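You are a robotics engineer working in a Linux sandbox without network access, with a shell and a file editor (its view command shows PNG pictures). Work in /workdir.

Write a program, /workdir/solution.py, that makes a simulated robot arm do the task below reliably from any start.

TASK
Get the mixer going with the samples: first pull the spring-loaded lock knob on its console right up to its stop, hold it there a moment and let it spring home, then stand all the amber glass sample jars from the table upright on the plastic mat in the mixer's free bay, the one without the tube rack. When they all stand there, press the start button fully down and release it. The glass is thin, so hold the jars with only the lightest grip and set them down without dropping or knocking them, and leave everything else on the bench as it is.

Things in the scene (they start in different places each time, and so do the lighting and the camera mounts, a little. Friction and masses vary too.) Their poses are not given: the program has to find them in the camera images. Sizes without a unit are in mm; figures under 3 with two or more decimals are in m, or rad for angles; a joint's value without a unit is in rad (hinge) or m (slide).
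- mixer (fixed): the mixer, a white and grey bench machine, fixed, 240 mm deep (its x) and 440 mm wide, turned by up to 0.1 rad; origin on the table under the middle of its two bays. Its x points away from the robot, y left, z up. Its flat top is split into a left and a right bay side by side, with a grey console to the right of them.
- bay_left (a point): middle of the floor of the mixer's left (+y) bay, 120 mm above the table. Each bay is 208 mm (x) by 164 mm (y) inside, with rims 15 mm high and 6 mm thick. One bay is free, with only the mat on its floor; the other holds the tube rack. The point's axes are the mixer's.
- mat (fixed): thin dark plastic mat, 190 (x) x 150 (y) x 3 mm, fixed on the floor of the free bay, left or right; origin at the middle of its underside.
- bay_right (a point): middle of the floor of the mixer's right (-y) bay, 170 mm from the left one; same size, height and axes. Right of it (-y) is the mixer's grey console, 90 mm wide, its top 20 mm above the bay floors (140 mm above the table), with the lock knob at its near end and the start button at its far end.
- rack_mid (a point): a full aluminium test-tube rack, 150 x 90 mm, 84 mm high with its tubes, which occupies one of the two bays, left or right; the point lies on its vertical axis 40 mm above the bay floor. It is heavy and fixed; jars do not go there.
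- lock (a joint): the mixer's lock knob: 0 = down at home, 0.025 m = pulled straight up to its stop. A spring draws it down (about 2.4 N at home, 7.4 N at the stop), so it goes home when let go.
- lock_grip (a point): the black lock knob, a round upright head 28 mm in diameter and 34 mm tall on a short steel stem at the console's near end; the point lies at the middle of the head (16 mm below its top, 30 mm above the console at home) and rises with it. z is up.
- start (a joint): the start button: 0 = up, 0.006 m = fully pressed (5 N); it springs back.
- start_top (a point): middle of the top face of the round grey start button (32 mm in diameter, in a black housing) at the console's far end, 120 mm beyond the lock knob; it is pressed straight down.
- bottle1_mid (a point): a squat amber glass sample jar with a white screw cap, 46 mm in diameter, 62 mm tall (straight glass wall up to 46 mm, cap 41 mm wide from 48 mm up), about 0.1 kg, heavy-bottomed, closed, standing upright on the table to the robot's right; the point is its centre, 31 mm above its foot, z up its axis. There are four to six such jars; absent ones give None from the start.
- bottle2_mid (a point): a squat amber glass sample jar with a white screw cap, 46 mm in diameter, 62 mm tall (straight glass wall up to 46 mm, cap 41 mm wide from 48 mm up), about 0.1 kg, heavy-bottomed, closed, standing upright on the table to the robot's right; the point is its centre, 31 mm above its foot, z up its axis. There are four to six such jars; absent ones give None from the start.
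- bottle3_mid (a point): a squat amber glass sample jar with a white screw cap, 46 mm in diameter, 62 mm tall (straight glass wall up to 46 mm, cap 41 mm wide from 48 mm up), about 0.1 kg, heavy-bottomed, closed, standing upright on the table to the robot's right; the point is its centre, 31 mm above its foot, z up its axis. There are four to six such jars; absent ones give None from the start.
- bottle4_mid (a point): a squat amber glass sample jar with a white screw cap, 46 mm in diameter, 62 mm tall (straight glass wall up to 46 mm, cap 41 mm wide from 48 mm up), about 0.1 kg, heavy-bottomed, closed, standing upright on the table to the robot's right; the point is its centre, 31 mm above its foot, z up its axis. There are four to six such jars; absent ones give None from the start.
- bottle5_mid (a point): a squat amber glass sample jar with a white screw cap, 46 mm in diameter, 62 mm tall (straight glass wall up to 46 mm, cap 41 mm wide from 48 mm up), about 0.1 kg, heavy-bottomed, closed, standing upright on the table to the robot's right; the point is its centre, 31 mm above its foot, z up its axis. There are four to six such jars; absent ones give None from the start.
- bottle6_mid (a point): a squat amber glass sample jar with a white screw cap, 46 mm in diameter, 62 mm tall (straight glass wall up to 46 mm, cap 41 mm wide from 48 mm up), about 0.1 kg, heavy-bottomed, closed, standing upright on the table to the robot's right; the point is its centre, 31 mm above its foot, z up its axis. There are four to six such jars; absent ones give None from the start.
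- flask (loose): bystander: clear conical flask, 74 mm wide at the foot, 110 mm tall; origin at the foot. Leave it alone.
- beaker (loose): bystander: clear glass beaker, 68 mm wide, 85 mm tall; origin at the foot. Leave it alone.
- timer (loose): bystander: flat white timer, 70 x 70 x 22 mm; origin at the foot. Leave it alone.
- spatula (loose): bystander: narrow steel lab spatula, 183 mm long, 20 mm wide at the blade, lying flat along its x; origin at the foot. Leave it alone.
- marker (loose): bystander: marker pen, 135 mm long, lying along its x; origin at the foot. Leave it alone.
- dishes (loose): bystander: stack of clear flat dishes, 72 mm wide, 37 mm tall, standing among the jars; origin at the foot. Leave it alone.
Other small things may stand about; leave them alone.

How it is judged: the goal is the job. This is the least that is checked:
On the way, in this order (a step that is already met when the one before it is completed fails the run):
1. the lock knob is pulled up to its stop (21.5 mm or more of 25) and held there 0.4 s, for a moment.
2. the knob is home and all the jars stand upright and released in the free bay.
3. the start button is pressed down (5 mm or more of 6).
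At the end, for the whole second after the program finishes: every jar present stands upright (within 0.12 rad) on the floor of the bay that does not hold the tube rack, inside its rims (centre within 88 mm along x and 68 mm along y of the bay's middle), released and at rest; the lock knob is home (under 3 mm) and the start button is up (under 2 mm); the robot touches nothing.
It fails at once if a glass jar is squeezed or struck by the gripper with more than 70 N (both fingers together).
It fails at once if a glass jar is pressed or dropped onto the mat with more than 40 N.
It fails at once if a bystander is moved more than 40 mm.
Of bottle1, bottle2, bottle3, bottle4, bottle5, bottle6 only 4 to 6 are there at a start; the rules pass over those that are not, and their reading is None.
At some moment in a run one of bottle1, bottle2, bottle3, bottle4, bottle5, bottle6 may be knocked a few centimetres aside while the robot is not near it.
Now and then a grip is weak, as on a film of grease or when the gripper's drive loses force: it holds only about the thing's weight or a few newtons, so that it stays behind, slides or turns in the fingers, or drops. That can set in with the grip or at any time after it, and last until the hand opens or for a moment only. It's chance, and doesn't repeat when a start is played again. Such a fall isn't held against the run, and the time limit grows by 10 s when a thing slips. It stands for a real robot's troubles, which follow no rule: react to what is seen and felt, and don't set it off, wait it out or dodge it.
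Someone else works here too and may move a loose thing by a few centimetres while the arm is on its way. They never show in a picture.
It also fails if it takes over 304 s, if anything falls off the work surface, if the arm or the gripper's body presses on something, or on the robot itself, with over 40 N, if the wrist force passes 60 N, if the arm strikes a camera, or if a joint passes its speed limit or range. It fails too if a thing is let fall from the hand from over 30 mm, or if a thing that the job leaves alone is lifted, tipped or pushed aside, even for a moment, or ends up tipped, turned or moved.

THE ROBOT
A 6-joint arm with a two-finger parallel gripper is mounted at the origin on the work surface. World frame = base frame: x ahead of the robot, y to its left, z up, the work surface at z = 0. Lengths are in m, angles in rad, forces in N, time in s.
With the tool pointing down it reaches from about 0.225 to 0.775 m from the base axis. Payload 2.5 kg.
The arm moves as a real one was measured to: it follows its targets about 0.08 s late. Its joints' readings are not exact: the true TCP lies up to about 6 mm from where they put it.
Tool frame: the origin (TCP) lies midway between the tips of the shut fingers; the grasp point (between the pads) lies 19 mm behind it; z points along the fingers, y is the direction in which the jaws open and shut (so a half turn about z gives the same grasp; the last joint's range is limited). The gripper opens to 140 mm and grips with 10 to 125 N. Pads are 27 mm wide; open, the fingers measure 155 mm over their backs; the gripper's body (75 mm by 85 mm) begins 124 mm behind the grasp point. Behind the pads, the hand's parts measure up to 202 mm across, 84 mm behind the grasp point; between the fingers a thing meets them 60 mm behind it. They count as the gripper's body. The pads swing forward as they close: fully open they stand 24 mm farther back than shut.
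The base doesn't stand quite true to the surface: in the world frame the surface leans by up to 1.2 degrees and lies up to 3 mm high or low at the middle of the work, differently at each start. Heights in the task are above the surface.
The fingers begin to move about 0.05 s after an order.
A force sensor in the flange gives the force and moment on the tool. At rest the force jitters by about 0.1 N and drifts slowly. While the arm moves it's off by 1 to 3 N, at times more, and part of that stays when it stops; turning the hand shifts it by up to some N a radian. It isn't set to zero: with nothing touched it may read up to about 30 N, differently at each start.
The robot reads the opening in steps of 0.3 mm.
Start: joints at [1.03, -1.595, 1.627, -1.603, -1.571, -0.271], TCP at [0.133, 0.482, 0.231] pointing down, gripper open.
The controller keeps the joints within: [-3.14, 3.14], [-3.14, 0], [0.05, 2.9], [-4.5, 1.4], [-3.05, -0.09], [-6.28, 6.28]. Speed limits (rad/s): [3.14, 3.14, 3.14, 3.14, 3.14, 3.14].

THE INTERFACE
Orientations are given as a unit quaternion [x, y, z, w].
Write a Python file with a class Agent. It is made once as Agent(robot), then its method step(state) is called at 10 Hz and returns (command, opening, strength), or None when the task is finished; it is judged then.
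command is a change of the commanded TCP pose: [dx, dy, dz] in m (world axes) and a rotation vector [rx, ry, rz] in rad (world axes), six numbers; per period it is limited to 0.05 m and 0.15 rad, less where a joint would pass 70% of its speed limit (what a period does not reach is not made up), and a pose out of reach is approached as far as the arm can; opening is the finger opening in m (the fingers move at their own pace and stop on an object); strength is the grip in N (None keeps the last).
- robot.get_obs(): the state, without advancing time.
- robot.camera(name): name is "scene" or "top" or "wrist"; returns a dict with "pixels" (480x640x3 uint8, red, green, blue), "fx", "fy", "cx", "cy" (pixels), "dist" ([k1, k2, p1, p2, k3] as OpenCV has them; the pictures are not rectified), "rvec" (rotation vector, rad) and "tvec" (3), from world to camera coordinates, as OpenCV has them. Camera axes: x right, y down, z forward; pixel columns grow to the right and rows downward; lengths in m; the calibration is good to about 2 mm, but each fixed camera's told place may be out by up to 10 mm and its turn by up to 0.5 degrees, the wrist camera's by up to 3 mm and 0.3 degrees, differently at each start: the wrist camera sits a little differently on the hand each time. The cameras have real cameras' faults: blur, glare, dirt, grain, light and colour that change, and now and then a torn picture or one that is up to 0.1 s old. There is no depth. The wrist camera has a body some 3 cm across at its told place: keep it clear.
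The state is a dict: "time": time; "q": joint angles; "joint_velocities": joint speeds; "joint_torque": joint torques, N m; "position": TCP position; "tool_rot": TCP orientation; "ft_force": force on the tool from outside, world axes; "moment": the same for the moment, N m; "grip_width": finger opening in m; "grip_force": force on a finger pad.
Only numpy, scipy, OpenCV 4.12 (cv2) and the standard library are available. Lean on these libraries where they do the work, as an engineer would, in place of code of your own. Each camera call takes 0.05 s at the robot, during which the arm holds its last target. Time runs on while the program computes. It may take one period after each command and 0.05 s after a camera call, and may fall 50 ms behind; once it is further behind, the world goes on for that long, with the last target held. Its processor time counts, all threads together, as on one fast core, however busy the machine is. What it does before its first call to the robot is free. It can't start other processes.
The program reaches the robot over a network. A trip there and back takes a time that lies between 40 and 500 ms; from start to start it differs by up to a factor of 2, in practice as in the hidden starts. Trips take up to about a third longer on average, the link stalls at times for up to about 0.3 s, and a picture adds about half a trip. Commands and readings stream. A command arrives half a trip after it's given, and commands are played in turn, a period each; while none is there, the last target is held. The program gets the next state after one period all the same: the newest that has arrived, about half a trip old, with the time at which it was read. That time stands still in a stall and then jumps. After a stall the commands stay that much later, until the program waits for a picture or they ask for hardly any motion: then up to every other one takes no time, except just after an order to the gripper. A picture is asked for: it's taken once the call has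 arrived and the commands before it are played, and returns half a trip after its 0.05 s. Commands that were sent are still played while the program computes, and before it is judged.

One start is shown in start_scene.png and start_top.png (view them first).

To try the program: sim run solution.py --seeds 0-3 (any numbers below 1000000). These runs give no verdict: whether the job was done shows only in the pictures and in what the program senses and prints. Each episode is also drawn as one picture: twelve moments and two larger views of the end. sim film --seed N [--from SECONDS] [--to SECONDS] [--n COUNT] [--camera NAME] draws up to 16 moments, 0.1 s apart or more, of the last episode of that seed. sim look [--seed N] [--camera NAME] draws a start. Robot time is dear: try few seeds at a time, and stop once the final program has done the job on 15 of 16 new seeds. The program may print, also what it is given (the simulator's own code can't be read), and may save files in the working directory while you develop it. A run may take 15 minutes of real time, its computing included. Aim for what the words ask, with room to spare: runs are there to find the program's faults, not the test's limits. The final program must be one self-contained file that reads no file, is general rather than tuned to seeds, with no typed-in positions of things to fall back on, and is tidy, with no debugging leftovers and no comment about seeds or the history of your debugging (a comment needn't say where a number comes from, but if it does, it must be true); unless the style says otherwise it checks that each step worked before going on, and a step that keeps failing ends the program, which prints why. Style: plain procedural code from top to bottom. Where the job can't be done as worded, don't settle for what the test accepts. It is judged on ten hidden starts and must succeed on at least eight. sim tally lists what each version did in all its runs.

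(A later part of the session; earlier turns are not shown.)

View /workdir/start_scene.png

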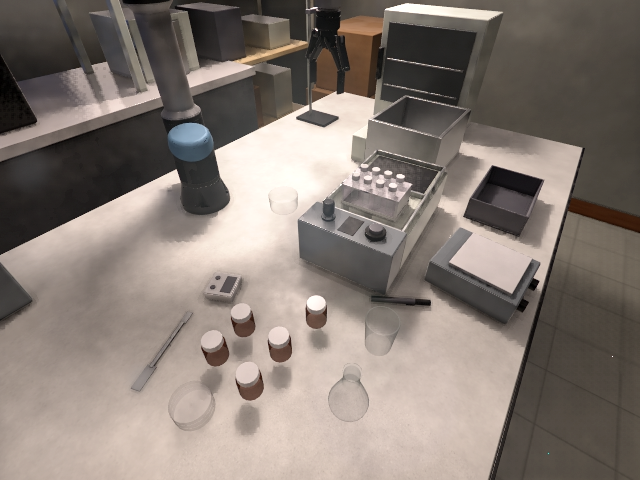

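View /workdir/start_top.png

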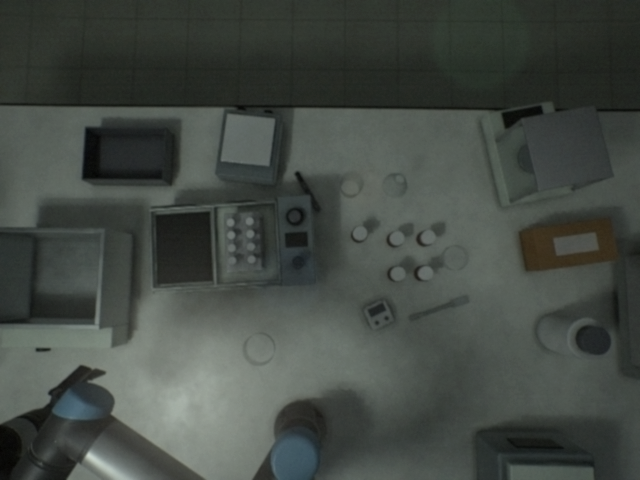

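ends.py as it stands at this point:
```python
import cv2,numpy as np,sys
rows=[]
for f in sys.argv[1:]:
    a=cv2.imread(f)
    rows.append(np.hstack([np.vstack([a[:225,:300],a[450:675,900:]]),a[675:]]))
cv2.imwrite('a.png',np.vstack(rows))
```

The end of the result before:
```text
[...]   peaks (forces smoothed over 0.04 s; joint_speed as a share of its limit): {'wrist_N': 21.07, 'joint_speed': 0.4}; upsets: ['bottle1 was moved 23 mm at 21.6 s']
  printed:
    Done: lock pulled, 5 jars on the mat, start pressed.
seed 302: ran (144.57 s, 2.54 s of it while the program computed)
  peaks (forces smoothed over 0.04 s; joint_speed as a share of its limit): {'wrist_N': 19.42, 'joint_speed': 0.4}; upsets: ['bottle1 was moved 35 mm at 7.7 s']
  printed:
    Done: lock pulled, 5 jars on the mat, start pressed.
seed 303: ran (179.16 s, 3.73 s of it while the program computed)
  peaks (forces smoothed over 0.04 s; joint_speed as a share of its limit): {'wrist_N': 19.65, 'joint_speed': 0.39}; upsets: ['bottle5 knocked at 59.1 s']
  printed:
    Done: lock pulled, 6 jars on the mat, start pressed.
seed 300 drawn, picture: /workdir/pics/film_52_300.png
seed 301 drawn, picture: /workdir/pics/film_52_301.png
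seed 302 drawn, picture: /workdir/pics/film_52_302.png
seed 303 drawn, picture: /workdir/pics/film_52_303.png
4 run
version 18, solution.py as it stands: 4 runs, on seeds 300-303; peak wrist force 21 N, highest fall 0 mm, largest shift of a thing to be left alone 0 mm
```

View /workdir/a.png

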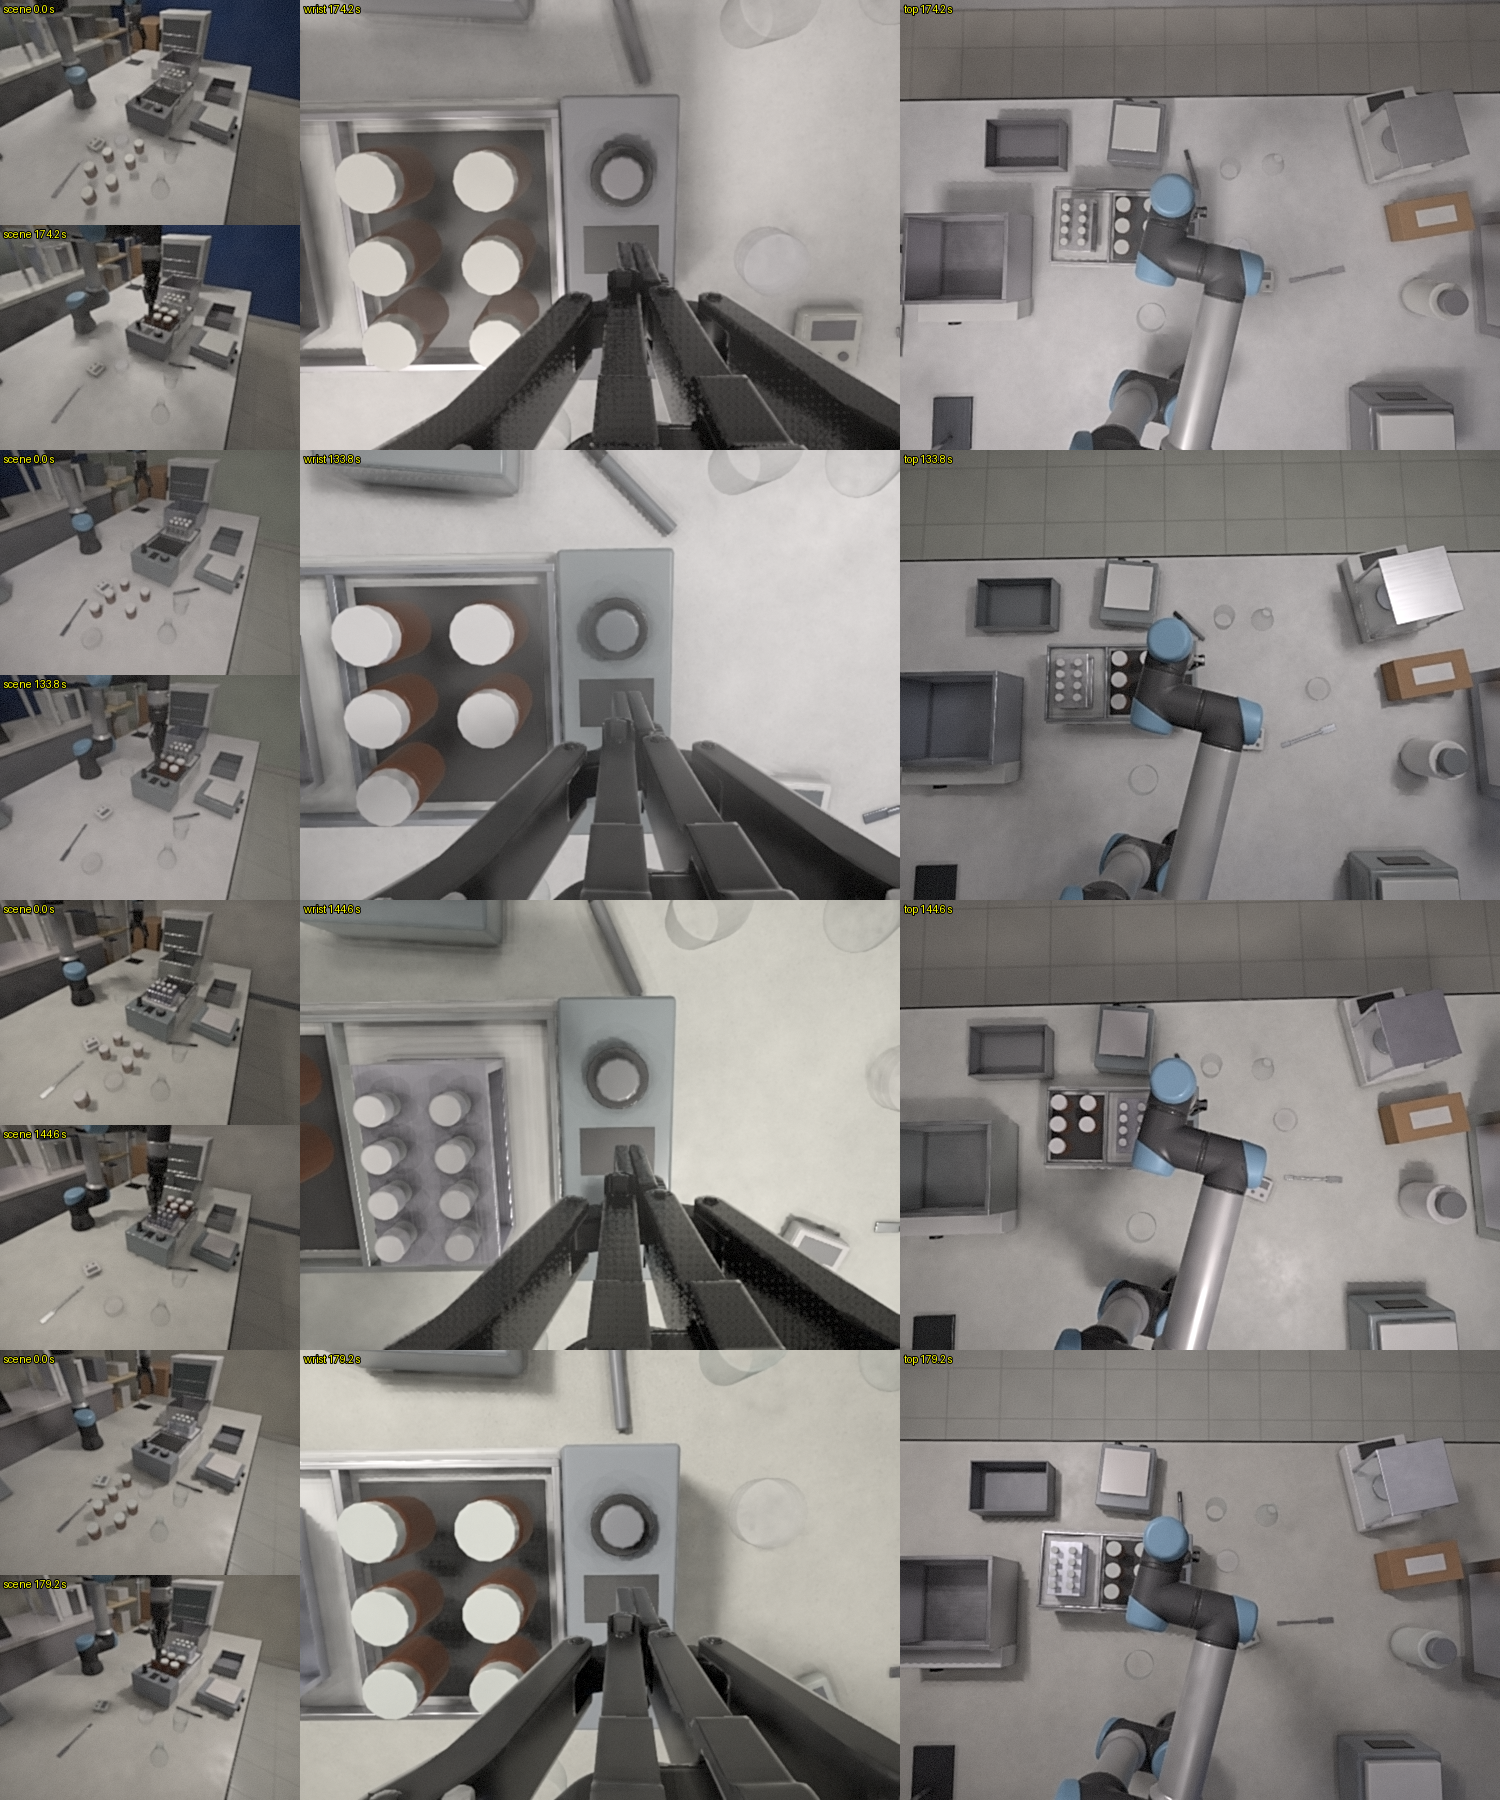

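```bash
cd /workdir && sim run solution.py --seeds 304-307 | tee o.txt; sim tally | tail -1; python3 ends.py $(grep -o '/workdir/pics/[a-z_0-9]*.png' o.txt)
```

View /workdir/a.png

```text
seed 304: ran (116.07 s, 3.49 s of it while the program computed)
  peaks (forces smoothed over 0.04 s; joint_speed as a share of its limit): {'wrist_N': 19.58, 'joint_speed': 0.36}
  printed:
    Done: lock pulled, 4 jars on the mat, start pressed.
seed 305: ran (145.73 s, 3.73 s of it while the program computed)
  peaks (forces smoothed over 0.04 s; joint_speed as a share of its limit): {'wrist_N': 21.25, 'joint_speed': 0.4}; upsets: ['bottle3 knocked at 18.1 s', 'bottle2 was moved 32 mm at 21.7 s']
  printed:
    A jar slipped out of the fingers.
    Done: lock pulled, 4 jars on the mat, start pressed.
seed 306: ran (132.05 s, 2.78 s of it while the program computed)
  peaks (forces smoothed over 0.04 s; joint_speed as a share of its limit): {'wrist_N': 19.21, 'joint_speed': 0.39}; upsets: ['bottle2 was moved 31 mm at 21.7 s']
  printed:
    Done: lock pulled, 5 jars on the mat, start pressed.
seed 307: ran (114.17 s, 2.45 s of it while the program computed)
  peaks (forces smoothed over 0.04 s; joint_speed as a share of its limit): {'wrist_N': 18.65, 'joint_speed': 0.37}
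  printed:
    Done: lock pulled, 4 jars on the mat, start pressed.
seed 304 drawn, picture: /workdir/pics/film_56_304.png
seed 305 drawn, picture: /workdir/pics/film_56_305.png
seed 306 drawn, picture: /workdir/pics/film_56_306.png
seed 307 drawn, picture: /workdir/pics/film_56_307.png
4 run
version 18, solution.py as it stands: 8 runs, on seeds 300-307; peak wrist force 21 N, highest fall 0 mm, largest shift of a thing to be left alone 0 mm
```

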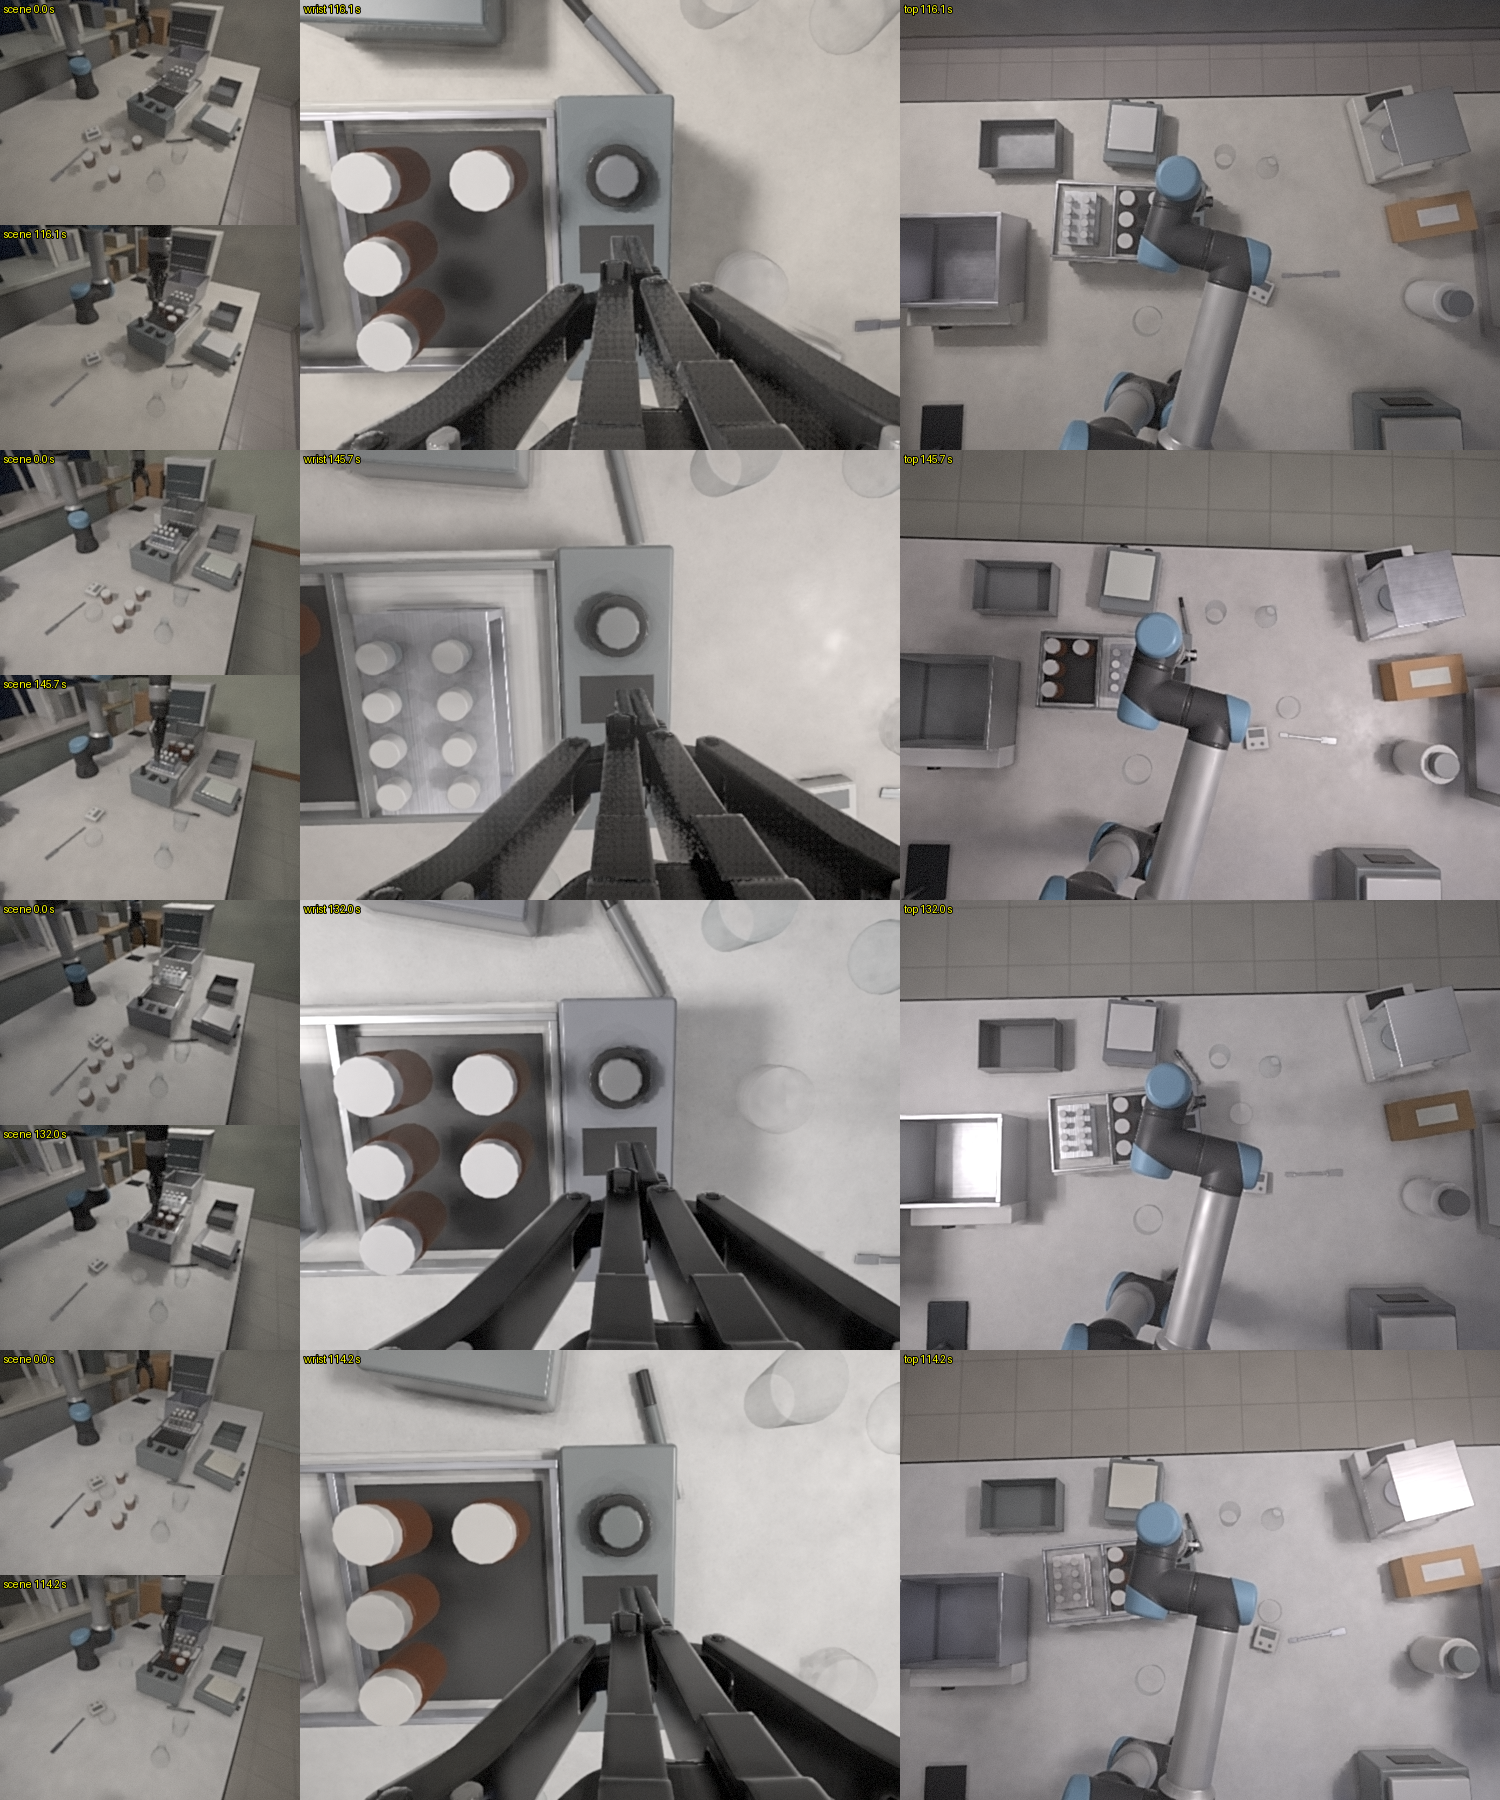

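```bash
cd /workdir && sim run solution.py --seeds 308-311 | tee o.txt; sim tally | tail -1; python3 ends.py $(grep -o '/workdir/pics/[a-z_0-9]*.png' o.txt)
```

View /workdir/a.png

```text
seed 308: ran (151.63 s, 2.85 s of it while the program computed)
  peaks (forces smoothed over 0.04 s; joint_speed as a share of its limit): {'wrist_N': 17.69, 'joint_speed': 0.4}; upsets: ['bottle1 was moved 21 mm at 23.5 s', 'bottle3 knocked at 49.0 s']
  printed:
    Done: lock pulled, 6 jars on the mat, start pressed.
seed 309: ran (157.0 s, 2.91 s of it while the program computed)
  peaks (forces smoothed over 0.04 s; joint_speed as a share of its limit): {'wrist_N': 17.62, 'joint_speed': 0.42}; upsets: ['bottle1 knocked at 38.9 s']
  printed:
    Done: lock pulled, 5 jars on the mat, start pressed.
seed 310: ran (170.32 s, 3.08 s of it while the program computed)
  peaks (forces smoothed over 0.04 s; joint_speed as a share of its limit): {'wrist_N': 19.86, 'joint_speed': 0.39}
  printed:
    Done: lock pulled, 6 jars on the mat, start pressed.
seed 311: ran (168.95 s, 3.44 s of it while the program computed)
  peaks (forces smoothed over 0.04 s; joint_speed as a share of its limit): {'wrist_N': 24.04, 'joint_speed': 0.42}; upsets: ['bottle3 knocked at 35.1 s']
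  printed:
    Done: lock pulled, 6 jars on the mat, start pressed.
seed 308 drawn, picture: /workdir/pics/film_60_308.png
seed 309 drawn, picture: /workdir/pics/film_60_309.png
seed 310 drawn, picture: /workdir/pics/film_60_310.png
seed 311 drawn, picture: /workdir/pics/film_60_311.png
4 run
version 18, solution.py as it stands: 12 runs, on seeds 300-311; peak wrist force 24 N, highest fall 0 mm, largest shift of a thing to be left alone 0 mm
```

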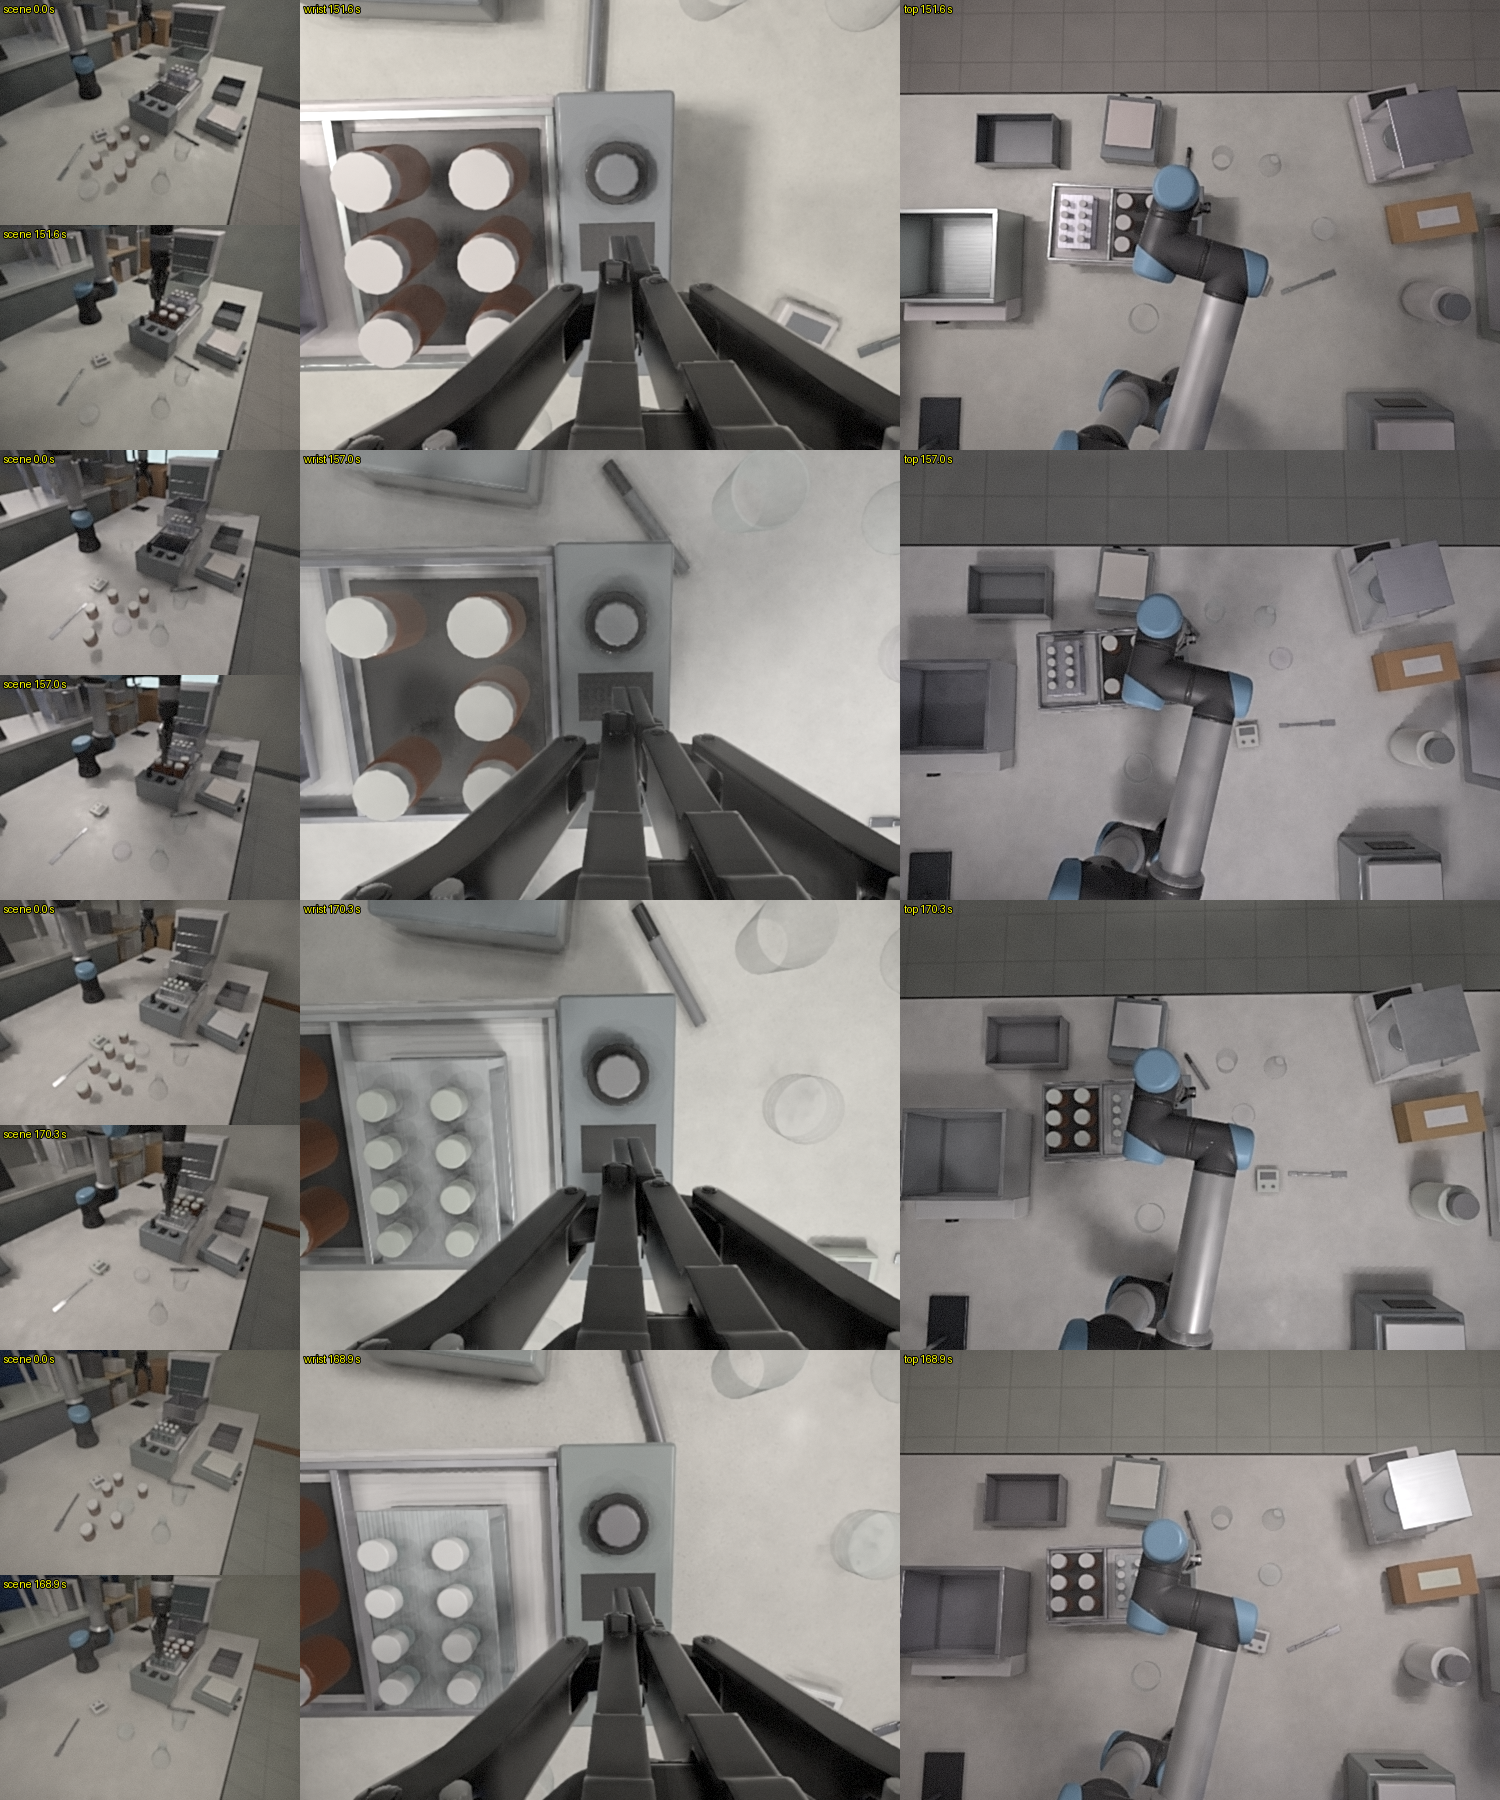

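```bash
cd /workdir && sim run solution.py --seeds 312-315 | tee o.txt; sim tally | tail -1; python3 ends.py $(grep -o '/workdir/pics/[a-z_0-9]*.png' o.txt)
```

View /workdir/a.png

```text
seed 312: ran (115.0 s, 3.26 s of it while the program computed)
  peaks (forces smoothed over 0.04 s; joint_speed as a share of its limit): {'wrist_N': 24.64, 'joint_speed': 0.41}; upsets: ['bottle2 knocked at 20.7 s', 'bottle1 was moved 31 mm at 42.6 s']
  printed:
    Done: lock pulled, 4 jars on the mat, start pressed.
seed 313: ran (211.27 s, 4.85 s of it while the program computed)
  peaks (forces smoothed over 0.04 s; joint_speed as a share of its limit): {'wrist_N': 19.46, 'joint_speed': 0.42}; upsets: ['bottle1 was moved 16 mm at 22.8 s', 'bottle5 knocked at 61.4 s']
  printed:
    The grip on a jar was blocked or weak; gripping again.
    A jar slipped out of the fingers.
    Done: lock pulled, 5 jars on the mat, start pressed.
seed 314: ran (194.87 s, 6.06 s of it while the program computed)
  peaks (forces smoothed over 0.04 s; joint_speed as a share of its limit): {'wrist_N': 19.17, 'joint_speed': 0.38}; upsets: ['bottle1 was moved 18 mm at 25.1 s', 'bottle4 knocked at 36.4 s']
  printed:
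    Something on the table only looked like a jar.
    Done: lock pulled, 5 jars on the mat, start pressed.
seed 315: ran (173.05 s, 3.67 s of it while the program computed)
  peaks (forces smoothed over 0.04 s; joint_speed as a share of its limit): {'wrist_N': 20.54, 'joint_speed': 0.39}; upsets: ['bottle3 knocked at 58.1 s']
  printed:
    A jar slipped out of the fingers.
    The grip on a jar was blocked or weak; gripping again.
    Done: lock pulled, 5 jars on the mat, start pressed.
seed 312 drawn, picture: /workdir/pics/film_64_312.png
seed 313 drawn, picture: /workdir/pics/film_64_313.png
seed 314 drawn, picture: /workdir/pics/film_64_314.png
seed 315 drawn, picture: /workdir/pics/film_64_315.png
4 run
version 18, solution.py as it stands: 16 runs, on seeds 300-315; peak wrist force 25 N, highest fall 8 mm, largest shift of a thing to be left alone 0 mm
```

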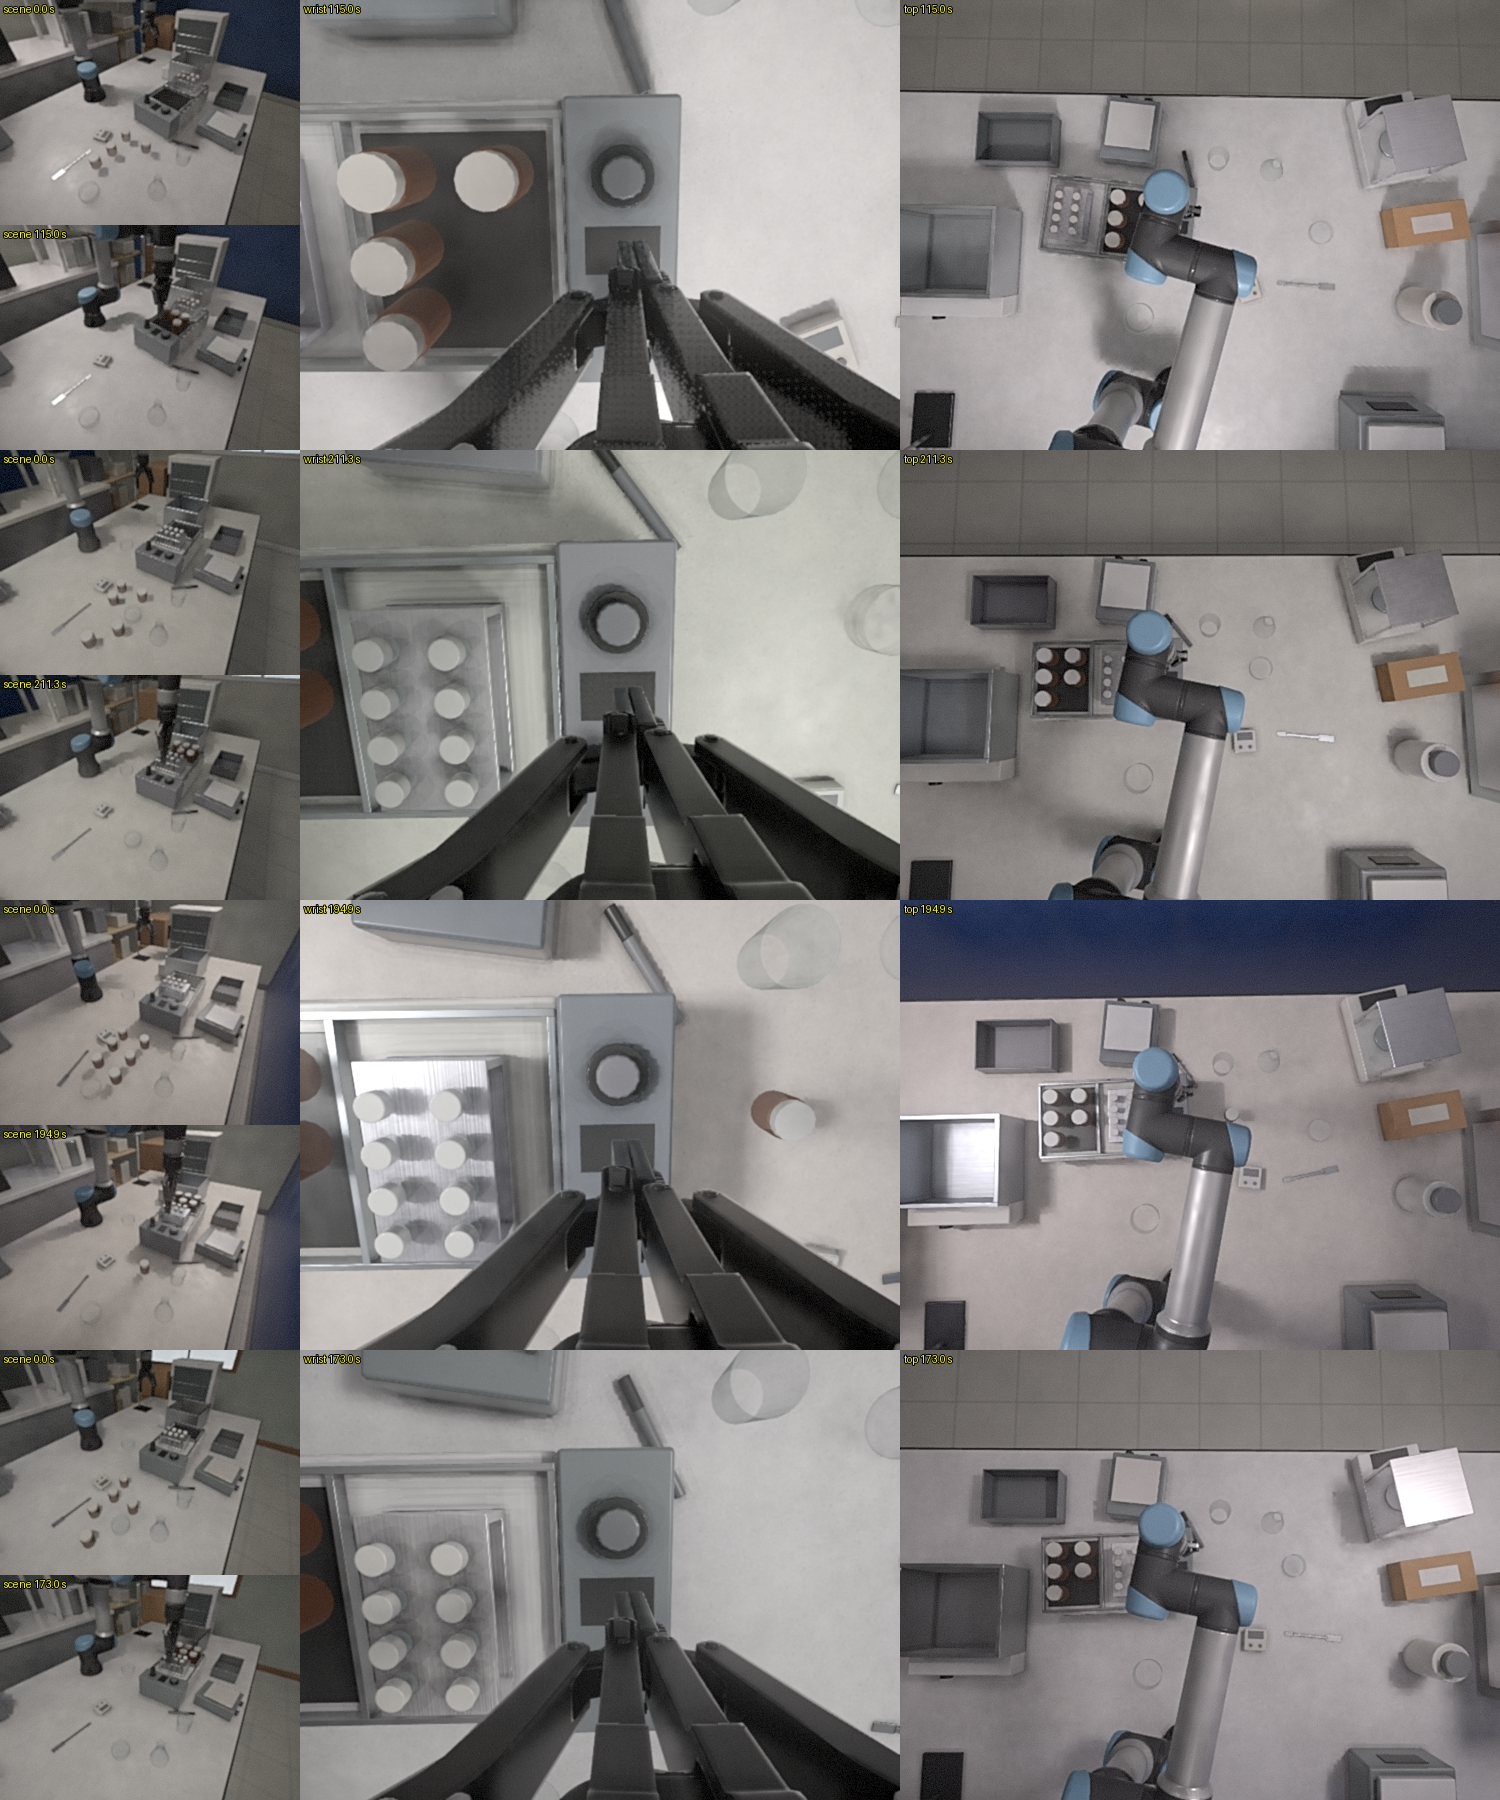

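```bash
cd /workdir && sim film --seed 314 --from 16 --to 52 --n 16 --camera wrist
```

View /workdir/pics/film_64_314.png

```text
picture: /workdir/pics/part_25_314.png
```

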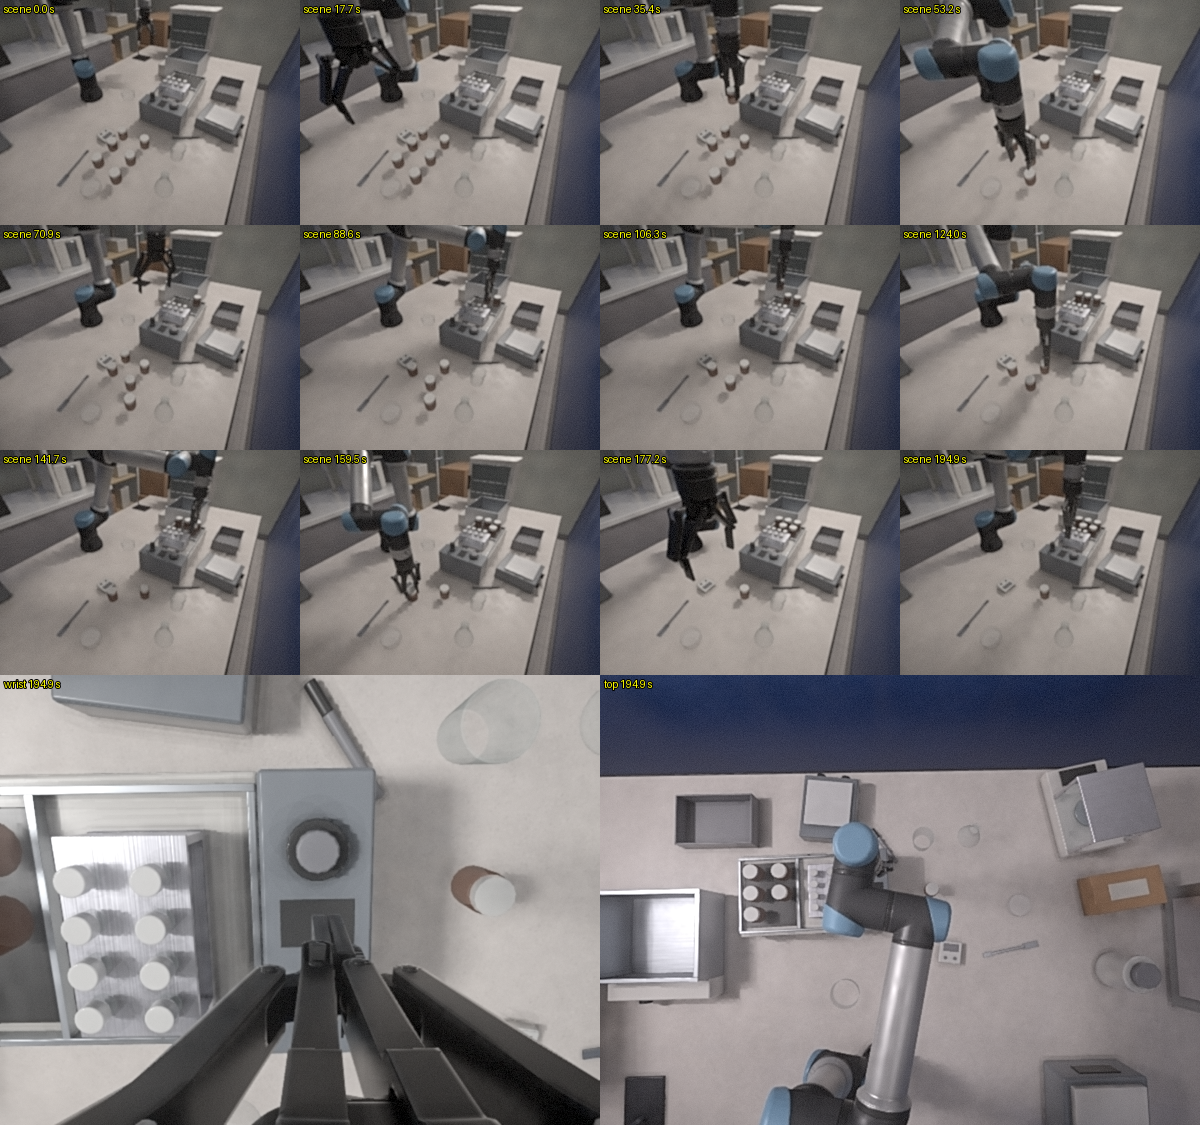

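```bash
cd /workdir && cp $(sim film --seed 314 --from 109 --to 127 --n 16 --camera wrist | awk '{print $2}') a.png
```

View /workdir/a.png

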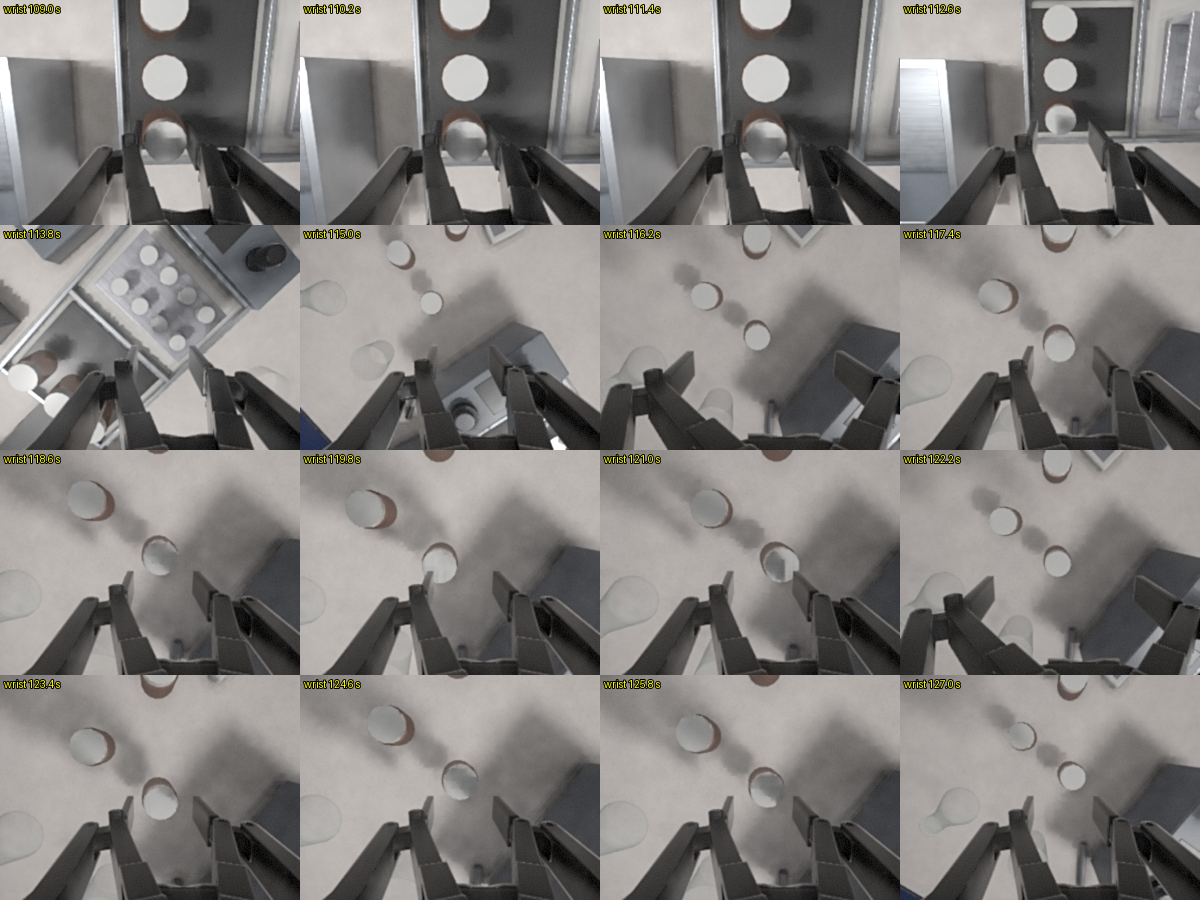

